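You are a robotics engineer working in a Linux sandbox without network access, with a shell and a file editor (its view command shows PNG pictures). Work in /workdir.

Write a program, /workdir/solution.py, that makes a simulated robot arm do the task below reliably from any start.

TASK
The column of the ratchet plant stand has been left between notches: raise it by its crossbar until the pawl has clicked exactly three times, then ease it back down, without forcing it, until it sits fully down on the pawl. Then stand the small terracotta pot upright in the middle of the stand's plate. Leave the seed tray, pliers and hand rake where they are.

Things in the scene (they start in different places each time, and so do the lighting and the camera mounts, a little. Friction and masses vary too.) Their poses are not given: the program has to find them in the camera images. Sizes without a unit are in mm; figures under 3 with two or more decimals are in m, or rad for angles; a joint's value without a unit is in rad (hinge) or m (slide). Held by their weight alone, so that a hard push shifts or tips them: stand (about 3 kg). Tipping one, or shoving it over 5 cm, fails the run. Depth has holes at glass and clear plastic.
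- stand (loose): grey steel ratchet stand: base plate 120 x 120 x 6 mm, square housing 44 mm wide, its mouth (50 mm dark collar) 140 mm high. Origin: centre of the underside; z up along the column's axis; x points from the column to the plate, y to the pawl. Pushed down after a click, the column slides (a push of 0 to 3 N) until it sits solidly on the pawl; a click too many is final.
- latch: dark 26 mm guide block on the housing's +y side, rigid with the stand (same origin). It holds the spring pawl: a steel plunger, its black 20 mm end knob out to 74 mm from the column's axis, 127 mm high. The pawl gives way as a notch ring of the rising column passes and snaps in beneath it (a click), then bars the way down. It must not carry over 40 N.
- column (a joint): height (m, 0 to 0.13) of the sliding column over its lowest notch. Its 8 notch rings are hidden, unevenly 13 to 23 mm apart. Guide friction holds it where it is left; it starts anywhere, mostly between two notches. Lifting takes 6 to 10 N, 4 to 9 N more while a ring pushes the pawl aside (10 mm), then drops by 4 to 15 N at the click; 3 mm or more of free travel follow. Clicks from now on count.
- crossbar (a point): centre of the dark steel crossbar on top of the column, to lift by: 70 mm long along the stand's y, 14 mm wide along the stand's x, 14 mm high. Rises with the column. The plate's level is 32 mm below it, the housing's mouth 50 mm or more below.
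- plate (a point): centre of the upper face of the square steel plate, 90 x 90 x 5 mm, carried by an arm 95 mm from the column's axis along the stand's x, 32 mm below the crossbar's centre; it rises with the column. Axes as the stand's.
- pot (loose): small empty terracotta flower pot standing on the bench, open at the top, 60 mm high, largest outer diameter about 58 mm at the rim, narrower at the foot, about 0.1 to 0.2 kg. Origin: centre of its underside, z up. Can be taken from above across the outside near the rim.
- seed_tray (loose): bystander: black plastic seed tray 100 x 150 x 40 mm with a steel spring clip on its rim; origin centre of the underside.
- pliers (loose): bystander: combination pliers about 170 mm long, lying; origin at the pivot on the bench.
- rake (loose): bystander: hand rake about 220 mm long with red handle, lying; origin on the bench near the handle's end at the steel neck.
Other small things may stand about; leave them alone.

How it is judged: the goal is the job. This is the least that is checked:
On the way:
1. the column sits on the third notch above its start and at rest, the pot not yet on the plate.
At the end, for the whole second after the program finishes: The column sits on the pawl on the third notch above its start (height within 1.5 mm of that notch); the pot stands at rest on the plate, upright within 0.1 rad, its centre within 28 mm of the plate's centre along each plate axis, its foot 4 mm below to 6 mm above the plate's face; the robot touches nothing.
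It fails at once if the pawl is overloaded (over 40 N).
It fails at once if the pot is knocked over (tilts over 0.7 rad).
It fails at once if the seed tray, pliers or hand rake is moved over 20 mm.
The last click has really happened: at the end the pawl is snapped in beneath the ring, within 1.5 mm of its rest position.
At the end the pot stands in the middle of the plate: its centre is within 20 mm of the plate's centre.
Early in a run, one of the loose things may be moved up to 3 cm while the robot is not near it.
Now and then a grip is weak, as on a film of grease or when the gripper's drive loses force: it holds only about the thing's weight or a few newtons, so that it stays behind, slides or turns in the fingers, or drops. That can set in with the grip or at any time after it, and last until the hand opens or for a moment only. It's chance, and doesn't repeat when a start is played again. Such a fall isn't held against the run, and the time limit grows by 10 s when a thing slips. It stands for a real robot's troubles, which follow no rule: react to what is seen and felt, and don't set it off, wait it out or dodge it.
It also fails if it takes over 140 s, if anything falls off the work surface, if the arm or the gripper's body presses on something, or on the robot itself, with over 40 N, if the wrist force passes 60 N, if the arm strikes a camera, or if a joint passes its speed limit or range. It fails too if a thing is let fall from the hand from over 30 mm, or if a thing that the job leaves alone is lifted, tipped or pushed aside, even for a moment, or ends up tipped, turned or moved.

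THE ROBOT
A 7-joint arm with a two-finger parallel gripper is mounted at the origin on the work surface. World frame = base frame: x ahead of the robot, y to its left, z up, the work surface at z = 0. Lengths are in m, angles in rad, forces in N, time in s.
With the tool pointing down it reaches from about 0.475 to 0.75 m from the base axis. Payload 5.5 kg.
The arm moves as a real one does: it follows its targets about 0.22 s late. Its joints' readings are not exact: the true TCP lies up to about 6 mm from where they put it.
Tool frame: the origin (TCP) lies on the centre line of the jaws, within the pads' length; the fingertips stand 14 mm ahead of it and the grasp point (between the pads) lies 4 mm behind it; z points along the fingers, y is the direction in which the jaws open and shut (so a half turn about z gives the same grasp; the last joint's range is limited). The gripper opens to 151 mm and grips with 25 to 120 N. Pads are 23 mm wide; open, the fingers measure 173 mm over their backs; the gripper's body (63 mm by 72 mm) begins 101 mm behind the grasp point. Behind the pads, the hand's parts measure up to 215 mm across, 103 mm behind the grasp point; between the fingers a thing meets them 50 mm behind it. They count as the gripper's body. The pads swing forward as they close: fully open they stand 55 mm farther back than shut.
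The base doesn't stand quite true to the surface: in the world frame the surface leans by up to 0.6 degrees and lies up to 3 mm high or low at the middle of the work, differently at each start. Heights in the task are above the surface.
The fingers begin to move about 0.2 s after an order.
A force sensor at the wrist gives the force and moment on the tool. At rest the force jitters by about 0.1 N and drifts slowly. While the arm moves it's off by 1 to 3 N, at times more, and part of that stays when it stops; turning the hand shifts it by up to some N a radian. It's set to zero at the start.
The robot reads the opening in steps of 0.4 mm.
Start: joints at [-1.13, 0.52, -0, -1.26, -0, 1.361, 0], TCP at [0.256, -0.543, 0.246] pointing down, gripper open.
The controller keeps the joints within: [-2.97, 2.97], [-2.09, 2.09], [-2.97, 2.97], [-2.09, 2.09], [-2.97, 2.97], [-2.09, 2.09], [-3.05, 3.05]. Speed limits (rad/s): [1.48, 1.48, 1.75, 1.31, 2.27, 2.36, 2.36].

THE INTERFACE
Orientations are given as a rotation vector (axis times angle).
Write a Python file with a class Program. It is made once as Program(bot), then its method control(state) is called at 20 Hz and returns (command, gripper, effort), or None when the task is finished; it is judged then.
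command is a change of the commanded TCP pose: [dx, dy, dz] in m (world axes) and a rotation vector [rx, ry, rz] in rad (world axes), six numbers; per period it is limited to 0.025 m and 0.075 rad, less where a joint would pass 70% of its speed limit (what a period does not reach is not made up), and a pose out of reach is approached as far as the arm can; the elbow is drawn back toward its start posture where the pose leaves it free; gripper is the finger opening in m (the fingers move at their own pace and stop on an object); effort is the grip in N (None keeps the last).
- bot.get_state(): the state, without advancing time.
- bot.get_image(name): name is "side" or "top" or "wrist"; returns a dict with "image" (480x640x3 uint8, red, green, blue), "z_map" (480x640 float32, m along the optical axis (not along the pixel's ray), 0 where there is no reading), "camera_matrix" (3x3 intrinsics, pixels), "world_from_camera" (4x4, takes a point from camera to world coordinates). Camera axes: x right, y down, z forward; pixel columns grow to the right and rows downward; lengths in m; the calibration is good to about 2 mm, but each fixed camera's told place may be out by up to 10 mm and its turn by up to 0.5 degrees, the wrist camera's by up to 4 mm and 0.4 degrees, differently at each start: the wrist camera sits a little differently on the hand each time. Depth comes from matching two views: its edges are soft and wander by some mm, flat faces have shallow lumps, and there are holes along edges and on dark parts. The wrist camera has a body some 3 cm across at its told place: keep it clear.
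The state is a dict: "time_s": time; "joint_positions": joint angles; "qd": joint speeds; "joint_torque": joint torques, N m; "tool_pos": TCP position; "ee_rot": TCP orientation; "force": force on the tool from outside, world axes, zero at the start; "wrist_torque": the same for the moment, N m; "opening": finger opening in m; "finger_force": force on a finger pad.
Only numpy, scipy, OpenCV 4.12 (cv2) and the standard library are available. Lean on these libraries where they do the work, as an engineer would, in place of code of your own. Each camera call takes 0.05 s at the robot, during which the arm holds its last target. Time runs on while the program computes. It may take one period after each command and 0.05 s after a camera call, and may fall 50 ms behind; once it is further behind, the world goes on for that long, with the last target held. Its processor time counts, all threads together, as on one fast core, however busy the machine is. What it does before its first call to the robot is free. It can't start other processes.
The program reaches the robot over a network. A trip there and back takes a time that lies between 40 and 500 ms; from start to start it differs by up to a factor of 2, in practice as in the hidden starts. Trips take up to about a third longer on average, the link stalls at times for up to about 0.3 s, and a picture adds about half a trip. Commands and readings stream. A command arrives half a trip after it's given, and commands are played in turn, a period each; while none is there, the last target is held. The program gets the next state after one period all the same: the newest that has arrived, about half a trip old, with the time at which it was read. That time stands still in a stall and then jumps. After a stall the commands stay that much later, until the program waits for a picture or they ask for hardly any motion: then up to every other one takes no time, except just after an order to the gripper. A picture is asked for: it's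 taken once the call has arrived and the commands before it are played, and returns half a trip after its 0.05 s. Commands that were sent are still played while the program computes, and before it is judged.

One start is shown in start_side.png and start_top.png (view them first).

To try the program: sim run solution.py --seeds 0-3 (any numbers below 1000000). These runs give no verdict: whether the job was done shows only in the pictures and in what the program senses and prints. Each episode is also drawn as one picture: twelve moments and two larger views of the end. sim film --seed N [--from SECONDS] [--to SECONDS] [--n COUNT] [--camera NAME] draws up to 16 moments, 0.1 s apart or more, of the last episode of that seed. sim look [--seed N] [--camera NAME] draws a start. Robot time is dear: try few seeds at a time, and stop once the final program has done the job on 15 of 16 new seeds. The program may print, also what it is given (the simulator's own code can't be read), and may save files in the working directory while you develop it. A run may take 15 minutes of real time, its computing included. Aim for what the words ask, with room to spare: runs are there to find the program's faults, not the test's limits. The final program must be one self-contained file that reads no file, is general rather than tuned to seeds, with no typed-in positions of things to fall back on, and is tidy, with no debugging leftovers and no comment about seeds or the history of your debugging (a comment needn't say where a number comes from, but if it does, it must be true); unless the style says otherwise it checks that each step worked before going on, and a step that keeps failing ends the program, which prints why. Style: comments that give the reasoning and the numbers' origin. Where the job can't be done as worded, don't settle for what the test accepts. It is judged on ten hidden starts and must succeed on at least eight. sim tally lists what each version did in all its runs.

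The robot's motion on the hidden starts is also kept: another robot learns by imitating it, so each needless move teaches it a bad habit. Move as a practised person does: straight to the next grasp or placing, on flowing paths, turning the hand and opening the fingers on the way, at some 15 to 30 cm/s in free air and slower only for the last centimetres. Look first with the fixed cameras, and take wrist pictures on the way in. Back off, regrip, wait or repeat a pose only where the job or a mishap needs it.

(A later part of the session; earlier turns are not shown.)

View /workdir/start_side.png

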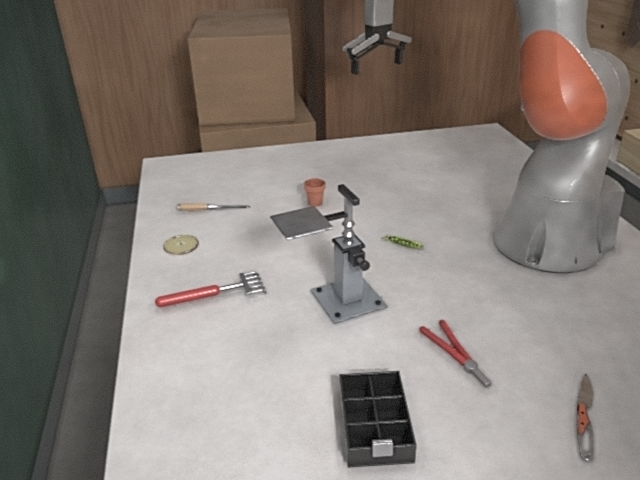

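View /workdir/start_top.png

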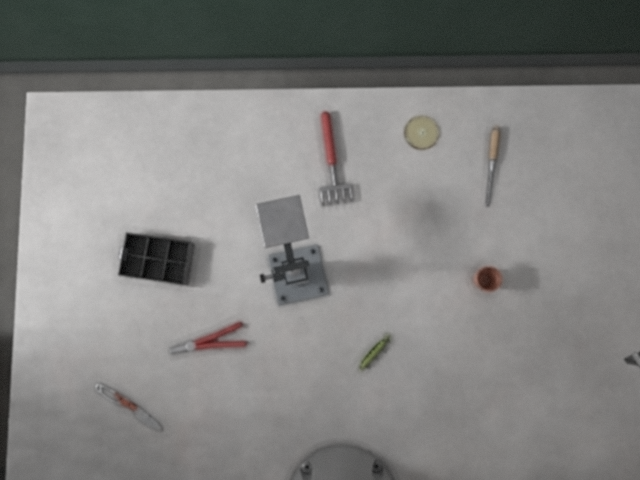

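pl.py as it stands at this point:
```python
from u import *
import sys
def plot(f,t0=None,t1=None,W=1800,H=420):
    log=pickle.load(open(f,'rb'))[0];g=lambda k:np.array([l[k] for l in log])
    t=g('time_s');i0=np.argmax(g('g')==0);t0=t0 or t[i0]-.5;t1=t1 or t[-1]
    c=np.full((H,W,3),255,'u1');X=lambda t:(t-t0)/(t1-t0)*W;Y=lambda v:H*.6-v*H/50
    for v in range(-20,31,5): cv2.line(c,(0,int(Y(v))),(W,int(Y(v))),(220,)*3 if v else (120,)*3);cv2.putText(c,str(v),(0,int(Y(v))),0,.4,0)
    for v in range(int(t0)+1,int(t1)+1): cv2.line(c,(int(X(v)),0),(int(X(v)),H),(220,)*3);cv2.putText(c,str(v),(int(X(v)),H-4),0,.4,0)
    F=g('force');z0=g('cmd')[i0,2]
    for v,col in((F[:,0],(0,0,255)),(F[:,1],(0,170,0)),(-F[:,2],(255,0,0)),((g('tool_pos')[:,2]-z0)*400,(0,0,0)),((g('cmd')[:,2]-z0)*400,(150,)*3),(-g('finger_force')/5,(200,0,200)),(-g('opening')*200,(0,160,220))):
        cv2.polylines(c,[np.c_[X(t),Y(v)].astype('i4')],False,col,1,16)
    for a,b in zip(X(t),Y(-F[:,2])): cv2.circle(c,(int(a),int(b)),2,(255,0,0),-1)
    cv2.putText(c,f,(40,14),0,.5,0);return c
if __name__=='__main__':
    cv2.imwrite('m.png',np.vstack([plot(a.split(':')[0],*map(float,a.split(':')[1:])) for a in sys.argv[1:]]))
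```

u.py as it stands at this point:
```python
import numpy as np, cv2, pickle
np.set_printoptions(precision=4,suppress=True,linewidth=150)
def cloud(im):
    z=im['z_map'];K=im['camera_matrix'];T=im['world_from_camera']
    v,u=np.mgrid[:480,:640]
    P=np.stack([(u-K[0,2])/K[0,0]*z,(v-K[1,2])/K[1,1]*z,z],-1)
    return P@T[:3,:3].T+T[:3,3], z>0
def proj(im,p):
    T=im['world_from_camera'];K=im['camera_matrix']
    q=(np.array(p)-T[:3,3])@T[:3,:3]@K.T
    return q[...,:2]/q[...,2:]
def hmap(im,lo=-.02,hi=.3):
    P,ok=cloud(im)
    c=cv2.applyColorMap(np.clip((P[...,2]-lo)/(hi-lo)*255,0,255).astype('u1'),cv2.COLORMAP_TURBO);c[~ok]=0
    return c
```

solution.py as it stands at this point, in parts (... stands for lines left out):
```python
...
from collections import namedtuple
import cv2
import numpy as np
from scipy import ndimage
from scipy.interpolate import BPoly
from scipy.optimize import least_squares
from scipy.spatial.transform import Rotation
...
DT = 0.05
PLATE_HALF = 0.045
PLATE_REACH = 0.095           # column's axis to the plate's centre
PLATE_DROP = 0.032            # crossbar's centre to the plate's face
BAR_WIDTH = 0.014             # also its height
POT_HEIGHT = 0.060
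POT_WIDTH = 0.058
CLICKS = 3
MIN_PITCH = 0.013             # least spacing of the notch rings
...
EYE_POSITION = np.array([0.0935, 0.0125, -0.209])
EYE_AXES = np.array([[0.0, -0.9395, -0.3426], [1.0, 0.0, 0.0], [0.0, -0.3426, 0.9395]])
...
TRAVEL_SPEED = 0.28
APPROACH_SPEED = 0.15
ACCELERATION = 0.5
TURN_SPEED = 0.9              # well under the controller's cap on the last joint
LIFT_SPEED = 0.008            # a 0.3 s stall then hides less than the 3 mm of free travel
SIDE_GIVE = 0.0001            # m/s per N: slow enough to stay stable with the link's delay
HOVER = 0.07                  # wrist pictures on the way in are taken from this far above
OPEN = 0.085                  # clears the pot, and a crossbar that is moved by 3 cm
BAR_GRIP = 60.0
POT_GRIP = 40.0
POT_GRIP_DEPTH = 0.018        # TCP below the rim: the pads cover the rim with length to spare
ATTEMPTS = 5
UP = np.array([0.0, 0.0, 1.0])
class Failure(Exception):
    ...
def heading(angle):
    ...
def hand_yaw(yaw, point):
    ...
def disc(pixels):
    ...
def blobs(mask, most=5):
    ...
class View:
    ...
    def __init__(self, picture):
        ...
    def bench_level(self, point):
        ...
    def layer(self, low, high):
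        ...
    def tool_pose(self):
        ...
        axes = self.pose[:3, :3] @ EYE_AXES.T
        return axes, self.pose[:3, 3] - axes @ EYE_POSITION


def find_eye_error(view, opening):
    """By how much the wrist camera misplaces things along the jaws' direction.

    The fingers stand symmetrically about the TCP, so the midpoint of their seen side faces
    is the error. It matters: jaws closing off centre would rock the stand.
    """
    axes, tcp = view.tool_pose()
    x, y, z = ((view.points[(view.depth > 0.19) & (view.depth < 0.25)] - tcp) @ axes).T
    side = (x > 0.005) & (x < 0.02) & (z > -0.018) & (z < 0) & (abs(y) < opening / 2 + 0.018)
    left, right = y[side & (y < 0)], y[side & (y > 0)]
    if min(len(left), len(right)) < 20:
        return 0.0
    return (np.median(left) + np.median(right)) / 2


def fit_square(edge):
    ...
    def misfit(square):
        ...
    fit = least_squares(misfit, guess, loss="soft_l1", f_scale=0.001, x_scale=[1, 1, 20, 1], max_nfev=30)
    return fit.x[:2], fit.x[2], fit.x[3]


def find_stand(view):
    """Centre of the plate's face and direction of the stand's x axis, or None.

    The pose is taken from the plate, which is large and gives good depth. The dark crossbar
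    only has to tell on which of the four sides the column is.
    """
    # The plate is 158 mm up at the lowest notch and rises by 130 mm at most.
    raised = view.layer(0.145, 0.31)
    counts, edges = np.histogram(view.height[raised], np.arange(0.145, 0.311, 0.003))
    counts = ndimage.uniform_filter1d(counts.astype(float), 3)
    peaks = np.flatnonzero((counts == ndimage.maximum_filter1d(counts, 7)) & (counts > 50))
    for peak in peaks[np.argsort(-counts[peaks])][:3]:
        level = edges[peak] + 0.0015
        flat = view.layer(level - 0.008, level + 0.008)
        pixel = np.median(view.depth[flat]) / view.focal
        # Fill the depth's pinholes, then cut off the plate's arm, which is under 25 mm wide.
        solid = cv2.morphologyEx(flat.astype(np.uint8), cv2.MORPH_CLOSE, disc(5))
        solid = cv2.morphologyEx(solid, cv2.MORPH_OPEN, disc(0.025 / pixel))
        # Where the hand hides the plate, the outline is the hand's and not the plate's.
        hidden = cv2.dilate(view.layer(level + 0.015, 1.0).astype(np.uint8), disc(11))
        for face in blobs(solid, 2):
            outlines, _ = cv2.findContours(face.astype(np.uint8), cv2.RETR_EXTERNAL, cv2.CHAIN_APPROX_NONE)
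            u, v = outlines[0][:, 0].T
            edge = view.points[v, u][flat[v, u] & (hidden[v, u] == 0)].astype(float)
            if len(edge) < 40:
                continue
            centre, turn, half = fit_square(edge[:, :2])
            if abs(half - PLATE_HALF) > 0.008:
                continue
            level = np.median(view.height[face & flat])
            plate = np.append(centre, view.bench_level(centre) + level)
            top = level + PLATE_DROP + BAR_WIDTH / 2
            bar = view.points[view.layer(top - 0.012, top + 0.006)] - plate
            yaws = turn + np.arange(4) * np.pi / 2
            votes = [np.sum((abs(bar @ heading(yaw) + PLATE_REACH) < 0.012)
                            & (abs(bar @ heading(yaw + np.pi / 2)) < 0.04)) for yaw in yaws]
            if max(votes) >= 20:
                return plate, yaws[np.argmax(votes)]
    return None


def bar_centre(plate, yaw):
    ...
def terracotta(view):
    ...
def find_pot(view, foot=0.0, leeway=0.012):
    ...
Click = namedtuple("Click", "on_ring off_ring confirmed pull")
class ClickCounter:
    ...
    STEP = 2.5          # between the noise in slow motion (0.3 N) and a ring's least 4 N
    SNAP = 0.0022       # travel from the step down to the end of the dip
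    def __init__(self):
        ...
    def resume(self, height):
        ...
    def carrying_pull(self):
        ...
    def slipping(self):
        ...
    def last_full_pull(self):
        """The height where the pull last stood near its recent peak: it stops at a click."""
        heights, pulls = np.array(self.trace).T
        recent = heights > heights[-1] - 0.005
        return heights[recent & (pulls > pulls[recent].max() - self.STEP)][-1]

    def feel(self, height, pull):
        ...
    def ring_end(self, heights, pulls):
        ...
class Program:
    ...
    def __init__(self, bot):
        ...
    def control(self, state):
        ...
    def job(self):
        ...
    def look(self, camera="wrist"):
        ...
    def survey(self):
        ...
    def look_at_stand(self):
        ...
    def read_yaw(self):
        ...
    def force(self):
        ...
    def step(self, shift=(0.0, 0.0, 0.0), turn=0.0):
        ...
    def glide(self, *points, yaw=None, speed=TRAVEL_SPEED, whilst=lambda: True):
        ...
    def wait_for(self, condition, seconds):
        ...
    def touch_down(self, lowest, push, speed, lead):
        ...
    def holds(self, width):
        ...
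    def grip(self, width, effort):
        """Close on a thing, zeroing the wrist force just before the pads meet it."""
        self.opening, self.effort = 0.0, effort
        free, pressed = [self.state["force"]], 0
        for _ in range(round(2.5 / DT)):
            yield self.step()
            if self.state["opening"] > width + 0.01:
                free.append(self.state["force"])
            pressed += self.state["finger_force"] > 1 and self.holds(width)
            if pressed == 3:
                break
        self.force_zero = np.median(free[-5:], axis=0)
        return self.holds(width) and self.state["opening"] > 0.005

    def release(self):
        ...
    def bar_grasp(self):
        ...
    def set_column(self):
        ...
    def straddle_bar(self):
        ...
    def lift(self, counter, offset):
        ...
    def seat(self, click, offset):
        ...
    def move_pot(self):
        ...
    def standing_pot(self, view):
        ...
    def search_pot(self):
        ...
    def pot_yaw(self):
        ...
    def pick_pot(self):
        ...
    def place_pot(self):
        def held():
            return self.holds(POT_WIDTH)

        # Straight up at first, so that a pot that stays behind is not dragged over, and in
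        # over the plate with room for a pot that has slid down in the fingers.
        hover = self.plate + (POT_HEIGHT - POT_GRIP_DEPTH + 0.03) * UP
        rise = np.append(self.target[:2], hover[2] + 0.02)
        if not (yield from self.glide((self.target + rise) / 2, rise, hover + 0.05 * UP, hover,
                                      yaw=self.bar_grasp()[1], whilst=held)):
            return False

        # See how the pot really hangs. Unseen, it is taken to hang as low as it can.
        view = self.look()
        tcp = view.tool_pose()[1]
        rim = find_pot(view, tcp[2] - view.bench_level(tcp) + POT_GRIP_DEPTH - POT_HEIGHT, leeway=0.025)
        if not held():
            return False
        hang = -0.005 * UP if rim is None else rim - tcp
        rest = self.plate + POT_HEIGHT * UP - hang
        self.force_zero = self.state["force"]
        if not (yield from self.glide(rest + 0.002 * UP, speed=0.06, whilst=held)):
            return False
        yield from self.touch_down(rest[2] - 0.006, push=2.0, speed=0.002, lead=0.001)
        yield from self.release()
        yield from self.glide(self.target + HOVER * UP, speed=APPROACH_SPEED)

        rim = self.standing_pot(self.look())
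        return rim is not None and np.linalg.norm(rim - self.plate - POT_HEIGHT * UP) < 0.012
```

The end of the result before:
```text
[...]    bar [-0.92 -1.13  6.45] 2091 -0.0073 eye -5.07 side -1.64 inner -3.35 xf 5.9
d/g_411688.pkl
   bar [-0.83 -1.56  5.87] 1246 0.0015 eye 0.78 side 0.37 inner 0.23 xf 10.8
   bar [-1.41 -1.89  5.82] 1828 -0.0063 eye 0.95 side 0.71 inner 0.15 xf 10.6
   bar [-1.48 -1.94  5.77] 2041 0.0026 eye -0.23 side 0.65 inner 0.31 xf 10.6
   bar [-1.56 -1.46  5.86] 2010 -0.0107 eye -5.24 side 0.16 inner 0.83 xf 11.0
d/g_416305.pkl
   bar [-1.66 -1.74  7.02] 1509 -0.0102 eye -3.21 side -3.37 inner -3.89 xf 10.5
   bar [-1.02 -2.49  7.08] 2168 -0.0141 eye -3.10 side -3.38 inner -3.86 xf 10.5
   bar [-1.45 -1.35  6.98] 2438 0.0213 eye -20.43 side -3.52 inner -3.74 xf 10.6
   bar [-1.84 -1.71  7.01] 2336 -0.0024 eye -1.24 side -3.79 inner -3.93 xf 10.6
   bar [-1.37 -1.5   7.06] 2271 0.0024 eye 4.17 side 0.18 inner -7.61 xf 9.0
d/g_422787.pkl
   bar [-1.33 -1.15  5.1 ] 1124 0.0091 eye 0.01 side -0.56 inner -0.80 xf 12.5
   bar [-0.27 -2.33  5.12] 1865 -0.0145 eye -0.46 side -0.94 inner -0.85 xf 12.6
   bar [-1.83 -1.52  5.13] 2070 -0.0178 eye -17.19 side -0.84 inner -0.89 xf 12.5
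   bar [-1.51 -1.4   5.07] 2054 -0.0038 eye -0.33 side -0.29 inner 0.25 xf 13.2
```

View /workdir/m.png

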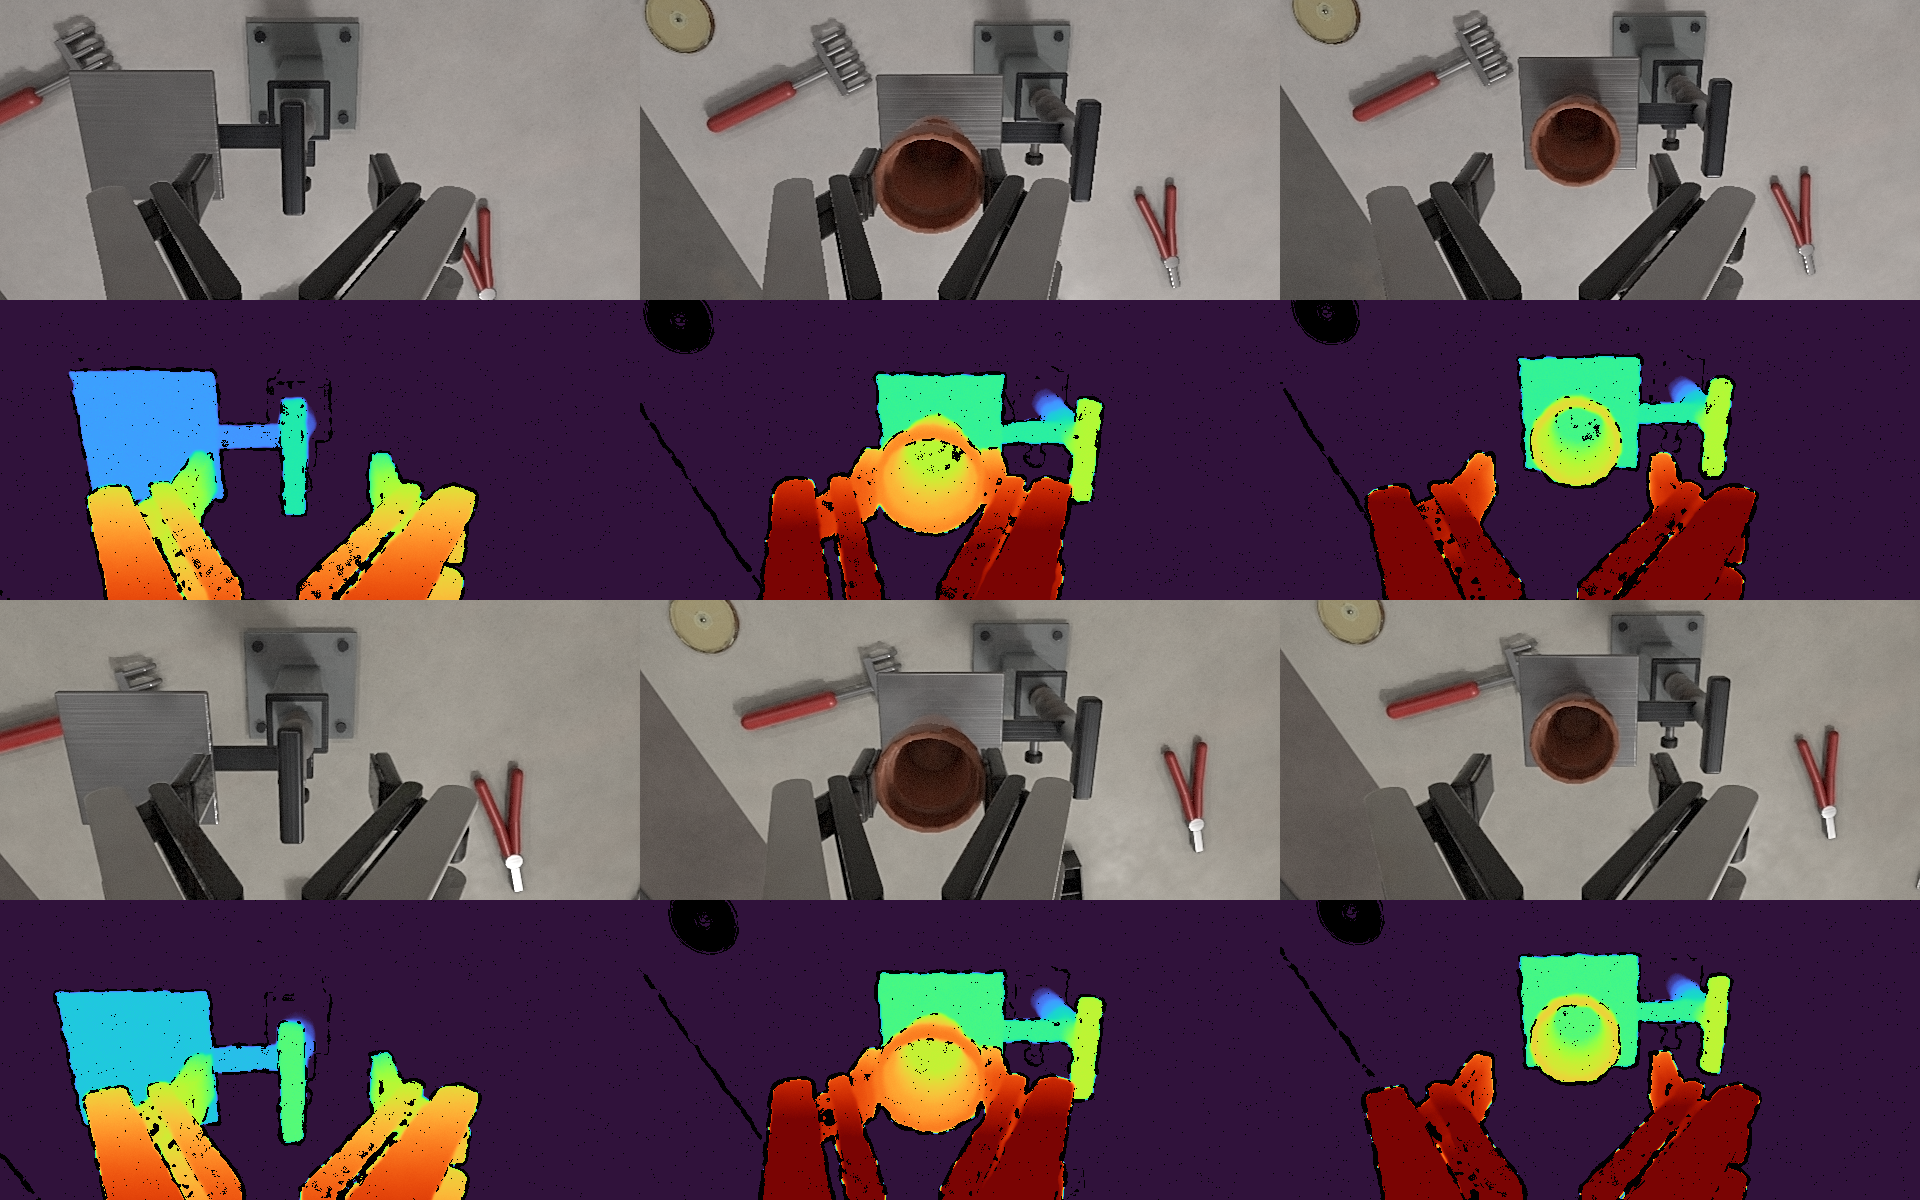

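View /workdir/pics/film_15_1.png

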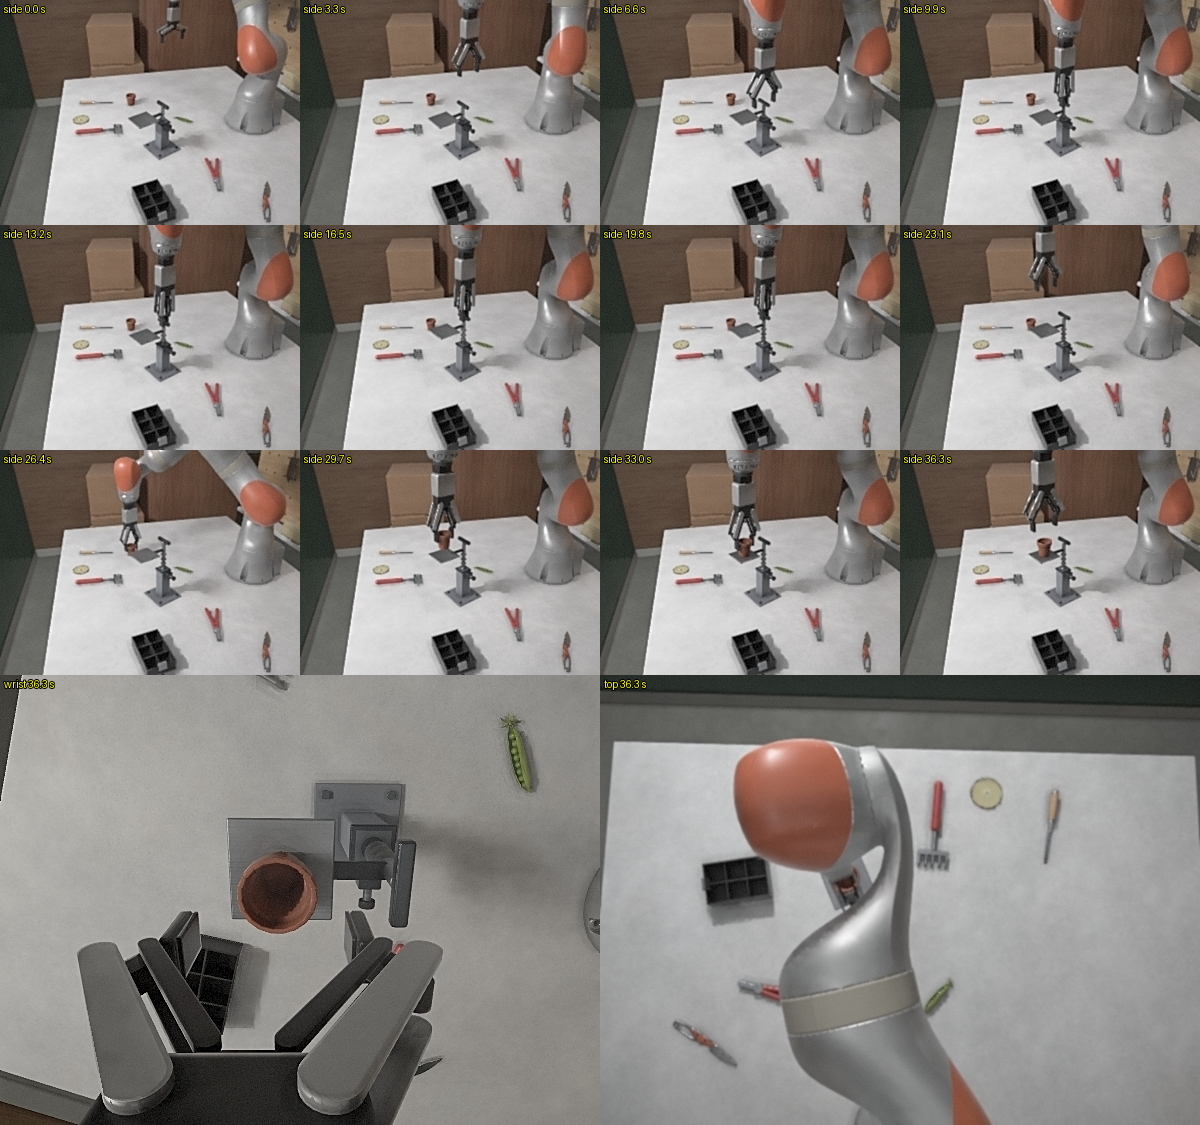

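```bash
cd /workdir; cat > ed.py <<'E'
def edit(*pairs):
    s=open('/workdir/solution.py').read()
    for a,b in pairs:
        assert s.count(a)==1,(s.count(a),a); s=s.replace(a,b)
    open('/workdir/solution.py','w').write(s)
E
python3 - <<'E'
from ed import edit
edit(('''so the midpoint of their seen side faces
    is the error.''','''so the midpoint of the pads as seen
    is the error.'''),
('''(view.depth > 0.19) & (view.depth < 0.25)''','''(view.depth > 0.19) & (view.depth < 0.26)'''),
('''    side = (x > 0.005) & (x < 0.02) & (z > -0.018) & (z < 0) & (abs(y) < opening / 2 + 0.018)
    left, right = y[side & (y < 0)], y[side & (y > 0)]
''','''    pads = (abs(x) < 0.007) & (z > -0.028) & (z < -0.005) & (abs(abs(y) - opening / 2) < 0.008)
    left, right = y[pads & (y < 0)], y[pads & (y > 0)]
'''),
('''The dark crossbar
    only has to tell on which of the four sides the column is.''','''The dark crossbar
    tells on which of the four sides the column is, and trims the pose when seen from close.'''),
('''                return plate, yaws[np.argmax(votes)]
    return None
''','''                return trim_to_bar(view, plate, yaws[np.argmax(votes)])
    return None


def trim_to_bar(view, plate, yaw):
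    """Shift a stand pose onto the crossbar's top face: the plate alone is up to 2 mm off."""
    axes = np.column_stack([heading(yaw), heading(yaw + np.pi / 2), UP])
    x, y, z = ((view.points[view.layer(0.17, 0.35)] - bar_centre(plate, yaw)) @ axes).T
    face = (abs(x) < 0.012) & (abs(y) < 0.03) & (abs(z - BAR_WIDTH / 2) < 0.004)
    # The wrist camera gets 1000 to 2500 points on the face; far fewer leave it too patchy.
    if face.sum() < 600:
        return plate, yaw
    slant, shift = np.polyfit(y[face], x[face], 1)
    return plate + shift * heading(yaw), yaw - slant / 2
'''),
('''        recent = heights > heights[-1] - 0.005
''','''        recent = heights >= np.clip(self.clicks[-1].confirmed, heights[-1] - 0.005, heights[-1])
'''),
('''        self.opening, self.effort = 0.0, effort
        free, pressed = [self.state["force"]], 0
        for _ in range(round(2.5 / DT)):
            yield self.step()
''','''        self.effort = effort
        # Quickly to 4 mm short of the width, then gently through the pads' 4 mm of give.
        quick = [width + 0.004] * round((OPEN - width) / FINGER_SPEED / DT)
        orders = iter(quick + list(width + np.linspace(0.0025, -0.005, 6)))
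        free, pressed = [self.state["force"]], 0
        for _ in range(round(3 / DT)):
            self.opening = next(orders, 0.0)
            # The pads swing forward as they squeeze, by about 1 mm at the pot's width and next
            # to nothing at the bar's. Rising with them keeps them from pressing the thing down.
            squeezing = 0 < self.opening < width
            yield self.step(squeezing * 0.00025 * (width / POT_WIDTH) ** 2 * UP)
'''),
('''# Chosen.''','''FINGER_SPEED = 0.16           # measured

# Chosen.'''),
('rest + 0.002 * UP, speed=0.06','rest + 0.0015 * UP, speed=0.06'),
('speed=0.002, lead=0.001)','speed=0.002, lead=0.0012)'))
E
rm d/g_*; cat solution.py dev.py > x.py; sim run x.py --seeds 4-9; python3 pl.py $(ls -tr d/g_* | head -4)
```

View /workdir/m.png

```text
seed 4: ran (30.72 s)
  peaks (forces smoothed over 0.04 s; joint_speed as a share of its limit): {'wrist_N': 13.78, 'joint_speed': 0.42}
  printed:
    3.6 stand [0.6165 0.0091 0.2083] [ 8.1 -4.7  6. ] 5.902
    4.9 stand [0.6079 0.0249 0.2081] [-8.5 15.8 -0.2] 5.917
    5.7 stand [0.6081 0.0247 0.2081] [ 0.1 -0.2  0. ] 5.913
    13.8 lift True side [-0.4  0.1  1.8] [(17.9, 9.5), (31.1, 9.2), (45.1, 9.4)]
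    16.5 touch True crept 0.85 mm in 2.2 s
    17.3 stand [0.608  0.0257 0.2544] [-0.1  1.  46.3] 5.906
    20.3 pot [ 0.5545 -0.3432  0.0631] [ -53.4 -368.9 -191.3]
    27.8 touch True crept 2.20 mm in 2.1 s
    29.3 pot [0.6076 0.0255 0.3129] [-0.4 -0.2 58.5]
    Done: the column sits three notches up and the pot stands on the plate.
    d/g_430926.pkl
seed 5: ran (31.57 s)
  peaks (forces smoothed over 0.04 s; joint_speed as a share of its limit): {'wrist_N': 14.17, 'joint_speed': 0.39}
  printed:
    3.8 stand [0.6259 0.0521 0.1658] [ 18.8 -18.7   4.5] 6.077
    5.0 stand [0.6262 0.0515 0.1656] [ 0.3 -0.5 -0.2] 6.086
    14.8 lift True side [ 2.4 -0.8  1.4] [(14.6, 9.1), (35.7, 9.5), (58.5, 9.4)]
    17.4 touch True crept 0.69 mm in 2.2 s
    18.2 stand [0.6261 0.0514 0.2253] [-0.1 -0.2 59.7] 6.081
    21.3 pot [ 0.5022 -0.3632  0.0566] [-123.9 -414.6 -168.8]
    28.6 touch True crept 1.43 mm in 1.9 s
    30.1 pot [0.6244 0.0512 0.284 ] [-1.7 -0.2 58.7]
    Done: the column sits three notches up and the pot stands on the plate.
    d/g_412033.pkl
seed 6: ran (32.23 s)
  peaks (forces smoothed over 0.04 s; joint_speed as a share of its limit): {'wrist_N': 14.58, 'joint_speed': 0.38}
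  printed:
    4.0 stand [0.5867 0.0072 0.2399] [ 1.9 -0.7  7.5] 6.162
    5.4 stand [ 0.5693 -0.0021  0.2397] [-17.4  -9.3  -0.2] 6.161
    6.4 stand [ 0.569  -0.0028  0.2397] [-0.3 -0.7  0. ] 6.166
    13.3 lift True side [ 0.4 -0.   0.3] [(5.0, 8.7), (19.0, 8.6), (32.3, 9.1)]
    16.7 touch True crept 1.19 mm in 2.9 s
    17.9 stand [ 0.569  -0.0022  0.273 ] [-0.   0.6 33.3] 6.167
    21.0 pot [ 0.5386 -0.3228  0.0675] [ -30.4 -320.6 -205.5]
    29.0 touch True crept 2.13 mm in 2.5 s
    30.8 pot [ 0.5689 -0.0022  0.3313] [-0.  -0.  58.4]
    Done: the column sits three notches up and the pot stands on the plate.
    d/g_410821.pkl
seed 7: ran (32.07 s, 0.06 s of it while the program computed)
  peaks (forces smoothed over 0.04 s; joint_speed as a share of its limit): {'wrist_N': 13.41, 'joint_speed': 0.4}
  printed:
    3.9 stand [0.5892 0.0779 0.1888] [1.9 2.5 8.2] 6.038
    5.2 stand [0.5895 0.0777 0.1886] [ 0.3 -0.2 -0.1] 6.04
    14.8 lift True side [ 3.6 -1.4  1.8] [(17.8, 9.3), (40.9, 9.1), (53.7, 9.4)]
    17.6 touch True crept 0.80 mm in 2.3 s
    18.5 stand [0.5889 0.0781 0.2434] [-0.6  0.5 54.7] 6.028
    21.5 pot [ 0.4737 -0.2503  0.0617] [-115.2 -328.4 -181.7]
    28.9 touch True crept 1.69 mm in 2.1 s
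    30.5 pot [0.589  0.0781 0.3021] [ 0.1  0.  58.8]
    Done: the column sits three notches up and the pot stands on the plate.
    d/g_383788.pkl
seed 8: ran (29.39 s, 0.11 s of it while the program computed)
  peaks (forces smoothed over 0.04 s; joint_speed as a share of its limit): {'wrist_N': 13.87, 'joint_speed': 0.35}
  printed:
    4.2 stand [0.5798 0.1447 0.2269] [18.3  8.1 -2.7] 0.252
    5.5 stand [0.5806 0.145  0.2271] [0.8 0.3 0.1] 0.254
    11.3 lift True side [3.6 0.9 2.2] [(0.2, 9.0), (11.9, 9.3), (25.8, 8.8)]
    14.2 touch True crept 0.60 mm in 2.3 s
    15.0 stand [0.5803 0.1452 0.2542] [-0.3  0.2 27.2] 0.254
    18.3 pot [ 0.5068 -0.3163  0.0629] [ -73.5 -461.5 -191.3]
    26.1 touch True crept 1.34 mm in 1.9 s
    27.9 pot [0.5793 0.1446 0.3132] [-1.  -0.6 59. ]
    Done: the column sits three notches up and the pot stands on the plate.
    d/g_412353.pkl
seed 9: ran (29.27 s)
  peaks (forces smoothed over 0.04 s; joint_speed as a share of its limit): {'wrist_N': 14.48, 'joint_speed': 0.33}
  printed:
    3.6 stand [0.6008 0.0531 0.2136] [-17.5  11.   -2.8] 0.251
    4.9 stand [0.6005 0.0541 0.2141] [-0.2  1.   0.5] 0.241
    12.3 lift True side [2.4 0.9 1.6] [(10.4, 9.8), (23.4, 9.9), (37.5, 9.7)]
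    15.5 touch True crept 1.24 mm in 2.7 s
    16.4 stand [0.6006 0.0539 0.2526] [ 0.1 -0.2 38.5] 0.242
    18.9 pot [ 0.5636 -0.2462  0.0618] [ -37.1 -300.1 -190.9]
    26.2 touch True crept 1.80 mm in 2.1 s
    27.8 pot [0.6001 0.053  0.3116] [-0.5 -0.9 59. ]
    Done: the column sits three notches up and the pot stands on the plate.
    d/g_433815.pkl
seed 4 drawn, picture: /workdir/pics/film_21_4.png
seed 5 drawn, picture: /workdir/pics/film_21_5.png
seed 6 drawn, picture: /workdir/pics/film_21_6.png
seed 7 drawn, picture: /workdir/pics/film_21_7.png
seed 8 drawn, picture: /workdir/pics/film_21_8.png
seed 9 drawn, picture: /workdir/pics/film_21_9.png
6 run
```

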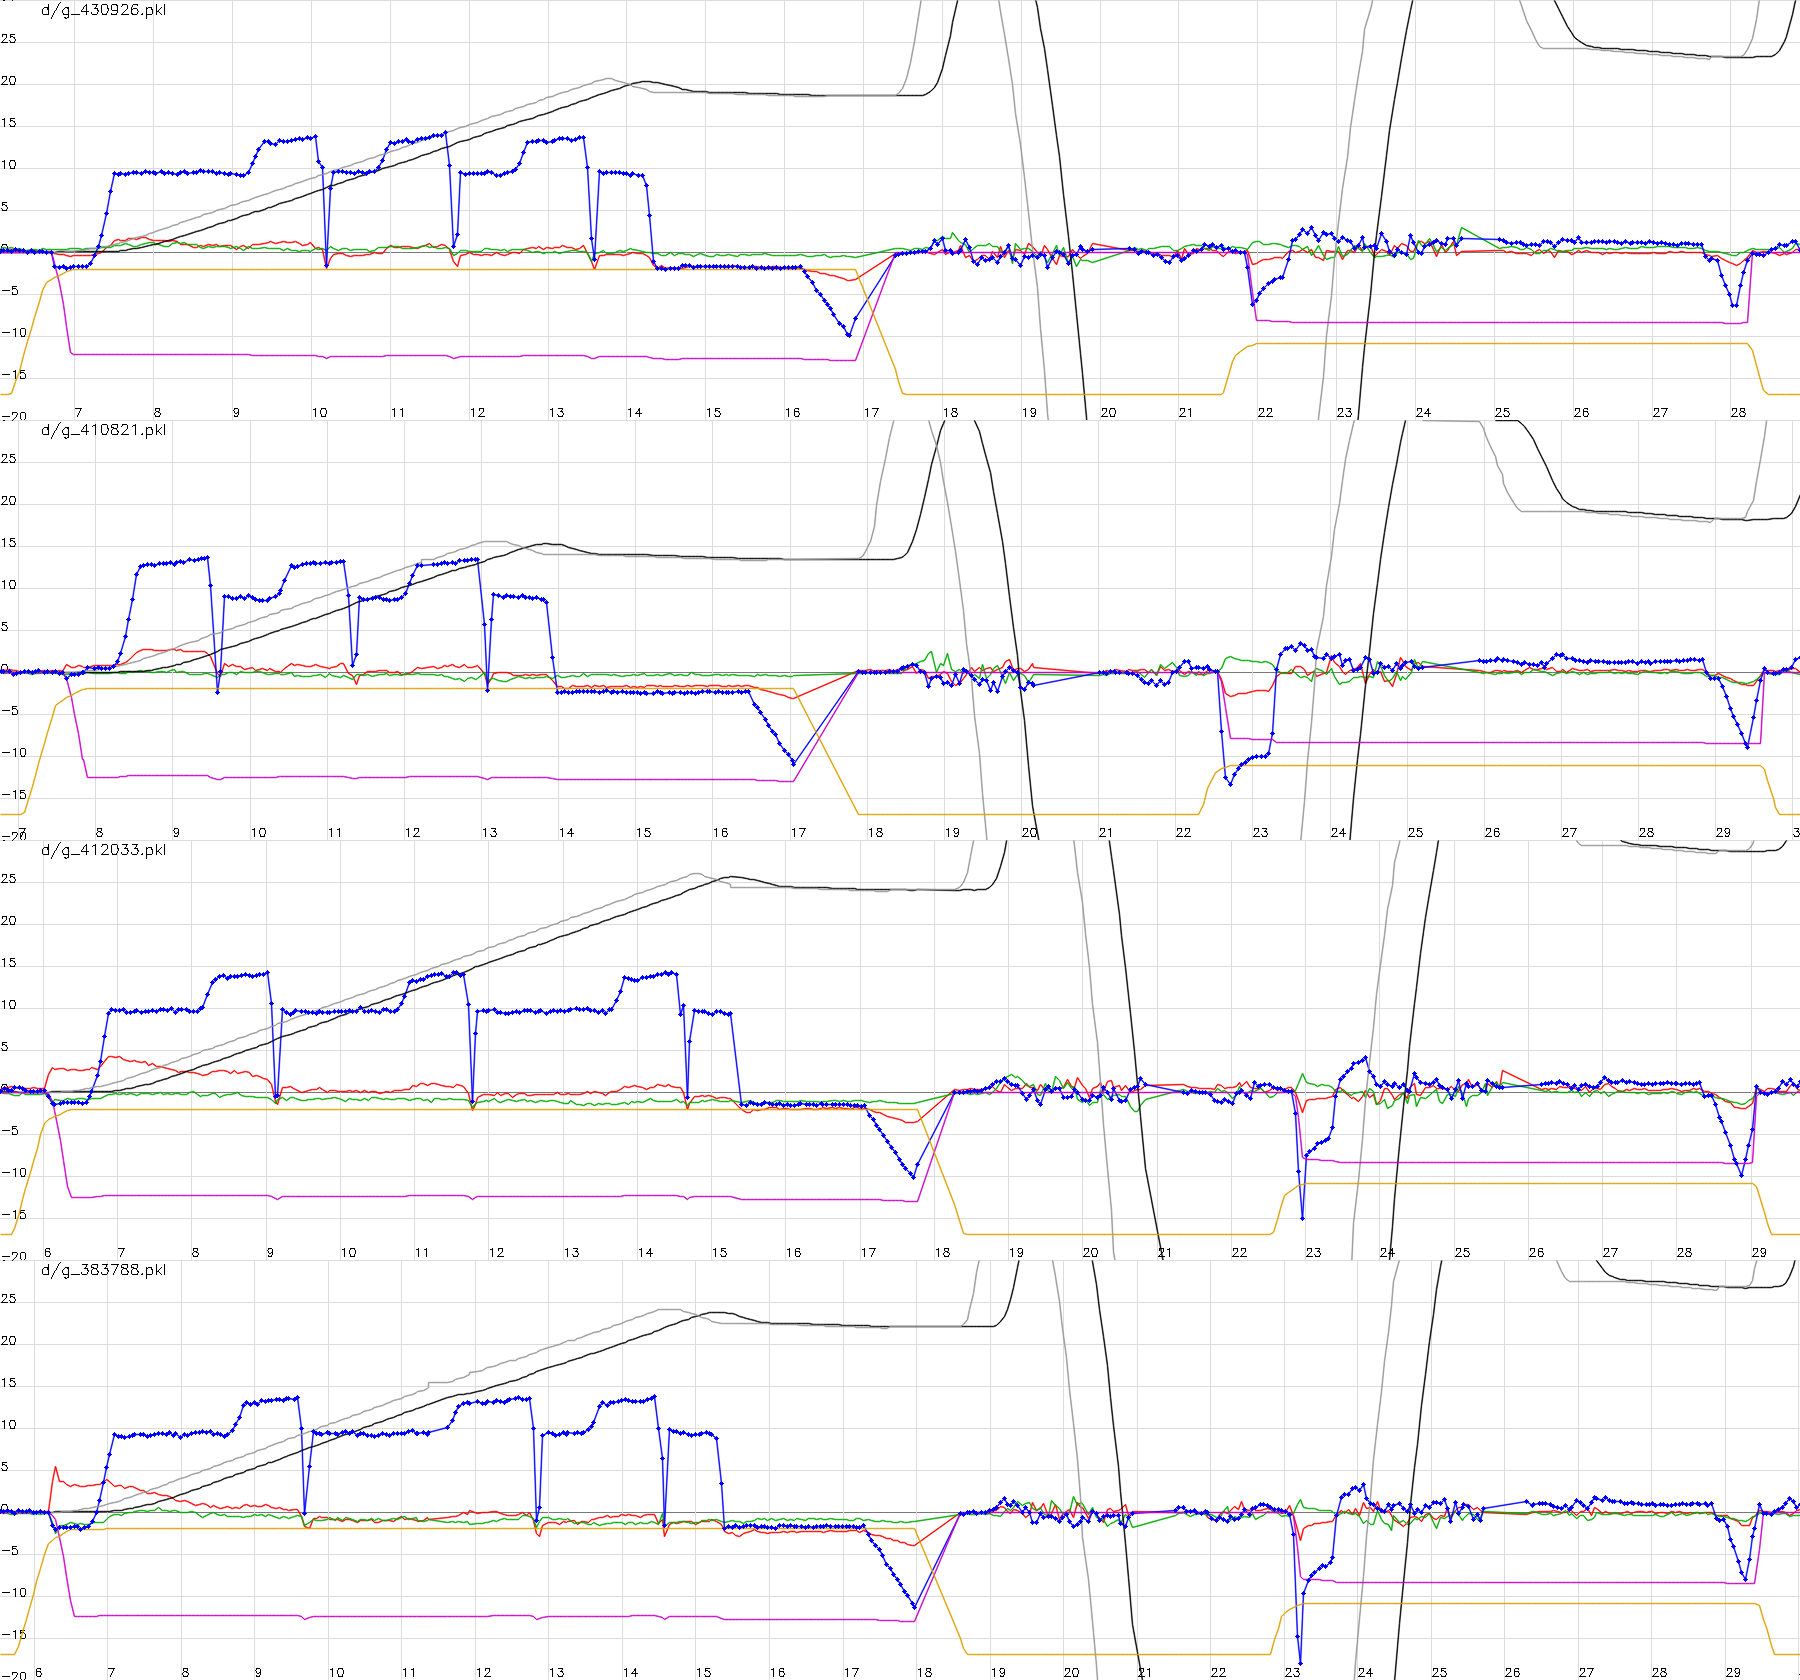

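```bash
cd /workdir; python3 -c "
from u import *
log,ims=pickle.load(open('d/g_412353.pkl','rb'))
z0=[l for l in log if l['g']==0][0]['cmd'][2]
for l in log:
    if 6.2<l['time_s']<8.4: print('%.3f cmd %.2f z %.2f'%(l['time_s'],(l['cmd'][2]-z0)*1e3,(l['tool_pos'][2]-z0)*1e3),l['force'].round(1),l['wrist_torque'].round(2),l['opening'],round(l['finger_force'],1))
cv2.imwrite('m2.png',np.hstack([cv2.resize(ims[i]['image'][150:330,230:370,::-1],None,fx=4,fy=4,interpolation=2) for i in (1,2,3)]))
"; python3 pl.py d/g_412353.pkl:6:15
```

View /workdir/m.png

View /workdir/m2.png

```text
6.225 cmd -0.01 z -0.07 [ 0.1 -0.  -0.1] [ 0.02 -0.02 -0.01] 0.056173 0.0
6.283 cmd 0.00 z -0.07 [-0.1  0.  -0.1] [ 0.01 -0.02 -0.01] 0.046748 0.0
6.308 cmd 0.00 z -0.07 [ 0.1  0.  -0.2] [ 0.   -0.02  0.01] 0.042601 0.0
6.367 cmd 0.00 z -0.07 [ 0.1  0.1 -0.1] [ 0.01 -0.02 -0.01] 0.033553 0.0
6.408 cmd 0.00 z -0.07 [-0.   0.1  0.1] [ 0.01 -0.03  0.  ] 0.026767 0.0
6.475 cmd 0.00 z -0.07 [0.  0.  0.1] [ 0.01 -0.02 -0.01] 0.018473 0.0
6.533 cmd 0.00 z -0.00 [3.1 0.7 0.5] [ 0.25 -0.98 -0.  ] 0.016588 1.4
6.567 cmd 0.00 z 0.06 [5.3 1.3 1.9] [ 0.39 -1.59  0.  ] 0.015457 4.5
6.608 cmd 0.00 z 0.11 [3.7 1.  2.1] [ 0.3 -1.2  0. ] 0.014326 14.2
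6.675 cmd 0.08 z 0.15 [3.6 1.1 2. ] [ 0.3  -1.21  0.  ] 0.012818 28.6
6.717 cmd 0.18 z 0.16 [3.7 0.9 4.4] [ 0.29 -1.15  0.01] 0.011687 39.9
6.750 cmd 0.29 z 0.20 [3.4 0.9 6.8] [ 0.26 -1.07  0.02] 0.01131 47.8
6.825 cmd 0.42 z 0.32 [3.2 0.9 6.6] [ 0.23 -0.95  0.04] 0.010179 61.6
6.850 cmd 0.56 z 0.32 [3.  0.8 6.6] [ 0.24 -0.95  0.05] 0.010179 61.6
6.925 cmd 0.72 z 0.32 [2.9 0.9 6.7] [ 0.24 -0.94  0.04] 0.010179 61.6
6.967 cmd 0.90 z 0.33 [3.1 0.8 6.7] [ 0.23 -0.93  0.05] 0.010179 61.6
7.025 cmd 1.09 z 0.33 [3.  0.8 6.5] [ 0.24 -0.94  0.04] 0.010179 61.6
7.050 cmd 1.30 z 0.33 [3.1 0.9 6.3] [ 0.26 -0.97  0.04] 0.010179 61.6
7.133 cmd 1.52 z 0.35 [3.1 0.9 4.6] [ 0.24 -0.98  0.05] 0.010179 61.4
7.175 cmd 1.76 z 0.36 [3.  0.9 3.5] [ 0.27 -0.98  0.03] 0.010179 61.2
7.208 cmd 2.02 z 0.38 [3.2 0.9 2.1] [ 0.28 -1.02  0.04] 0.010179 61.1
7.275 cmd 2.29 z 0.41 [ 3.7  1.  -0.7] [ 0.29 -1.17  0.06] 0.010179 61.2
7.300 cmd 2.58 z 0.44 [ 3.9  1.1 -1.5] [ 0.31 -1.18  0.03] 0.010179 61.2
7.375 cmd 2.88 z 0.53 [ 4.   1.3 -4.6] [ 0.38 -1.34  0.05] 0.010179 61.3
7.433 cmd 3.20 z 0.61 [ 3.3  0.9 -7. ] [ 0.27 -1.14  0.02] 0.010179 61.4
7.458 cmd 3.54 z 0.64 [ 3.2  0.8 -7.9] [ 0.25 -1.12  0.02] 0.010179 61.5
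7.508 cmd 3.89 z 0.73 [ 3.1  0.8 -8.9] [ 0.27 -1.04  0.01] 0.010179 61.5
7.558 cmd 4.26 z 0.88 [ 3.1  1.  -8.9] [ 0.27 -1.06  0.03] 0.010179 61.5
7.625 cmd 4.64 z 1.15 [ 3.   0.9 -9. ] [ 0.27 -1.02  0.02] 0.010179 61.5
7.683 cmd 5.04 z 1.41 [ 2.8  0.9 -9. ] [ 0.28 -0.98  0.03] 0.010179 61.5
7.733 cmd 5.44 z 1.65 [ 2.7  1.  -8.9] [ 0.27 -0.97  0.04] 0.010179 61.5
7.775 cmd 5.84 z 1.86 [ 2.7  1.2 -9. ] [ 0.27 -0.93  0.03] 0.010179 61.5
7.817 cmd 6.24 z 2.09 [ 2.6  0.9 -8.8] [ 0.26 -0.92  0.03] 0.010179 61.5
7.867 cmd 6.64 z 2.37 [ 2.5  1.  -8.9] [ 0.23 -0.87  0.03] 0.010179 61.5
7.917 cmd 7.04 z 2.68 [ 2.4  0.7 -9.1] [ 0.24 -0.83  0.03] 0.010179 61.5
7.975 cmd 7.44 z 3.04 [ 2.3  0.8 -8.8] [ 0.23 -0.8   0.01] 0.010179 61.5
8.017 cmd 7.84 z 3.32 [ 2.1  1.  -8.8] [ 0.24 -0.77  0.01] 0.010179 61.5
8.050 cmd 8.24 z 3.55 [ 2.1  0.8 -9. ] [ 0.22 -0.77  0.01] 0.010179 61.5
8.117 cmd 8.64 z 4.03 [ 1.6  0.8 -8.8] [ 0.23 -0.71  0.02] 0.010179 61.5
8.183 cmd 9.04 z 4.53 [ 1.5  0.5 -9. ] [ 0.22 -0.68  0.02] 0.010179 61.5
8.225 cmd 9.44 z 4.85 [ 1.6  0.5 -9.1] [ 0.2  -0.65  0.  ] 0.010179 61.5
8.275 cmd 9.84 z 5.23 [ 1.8  0.8 -9.6] [ 0.19 -0.66  0.02] 0.010179 61.5
8.325 cmd 10.24 z 5.61 [  2.    0.7 -10.5] [ 0.18 -0.69  0.02] 0.010179 61.6
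8.383 cmd 10.64 z 6.03 [  2.    0.7 -11.9] [ 0.17 -0.75  0.02] 0.010179 61.6
```

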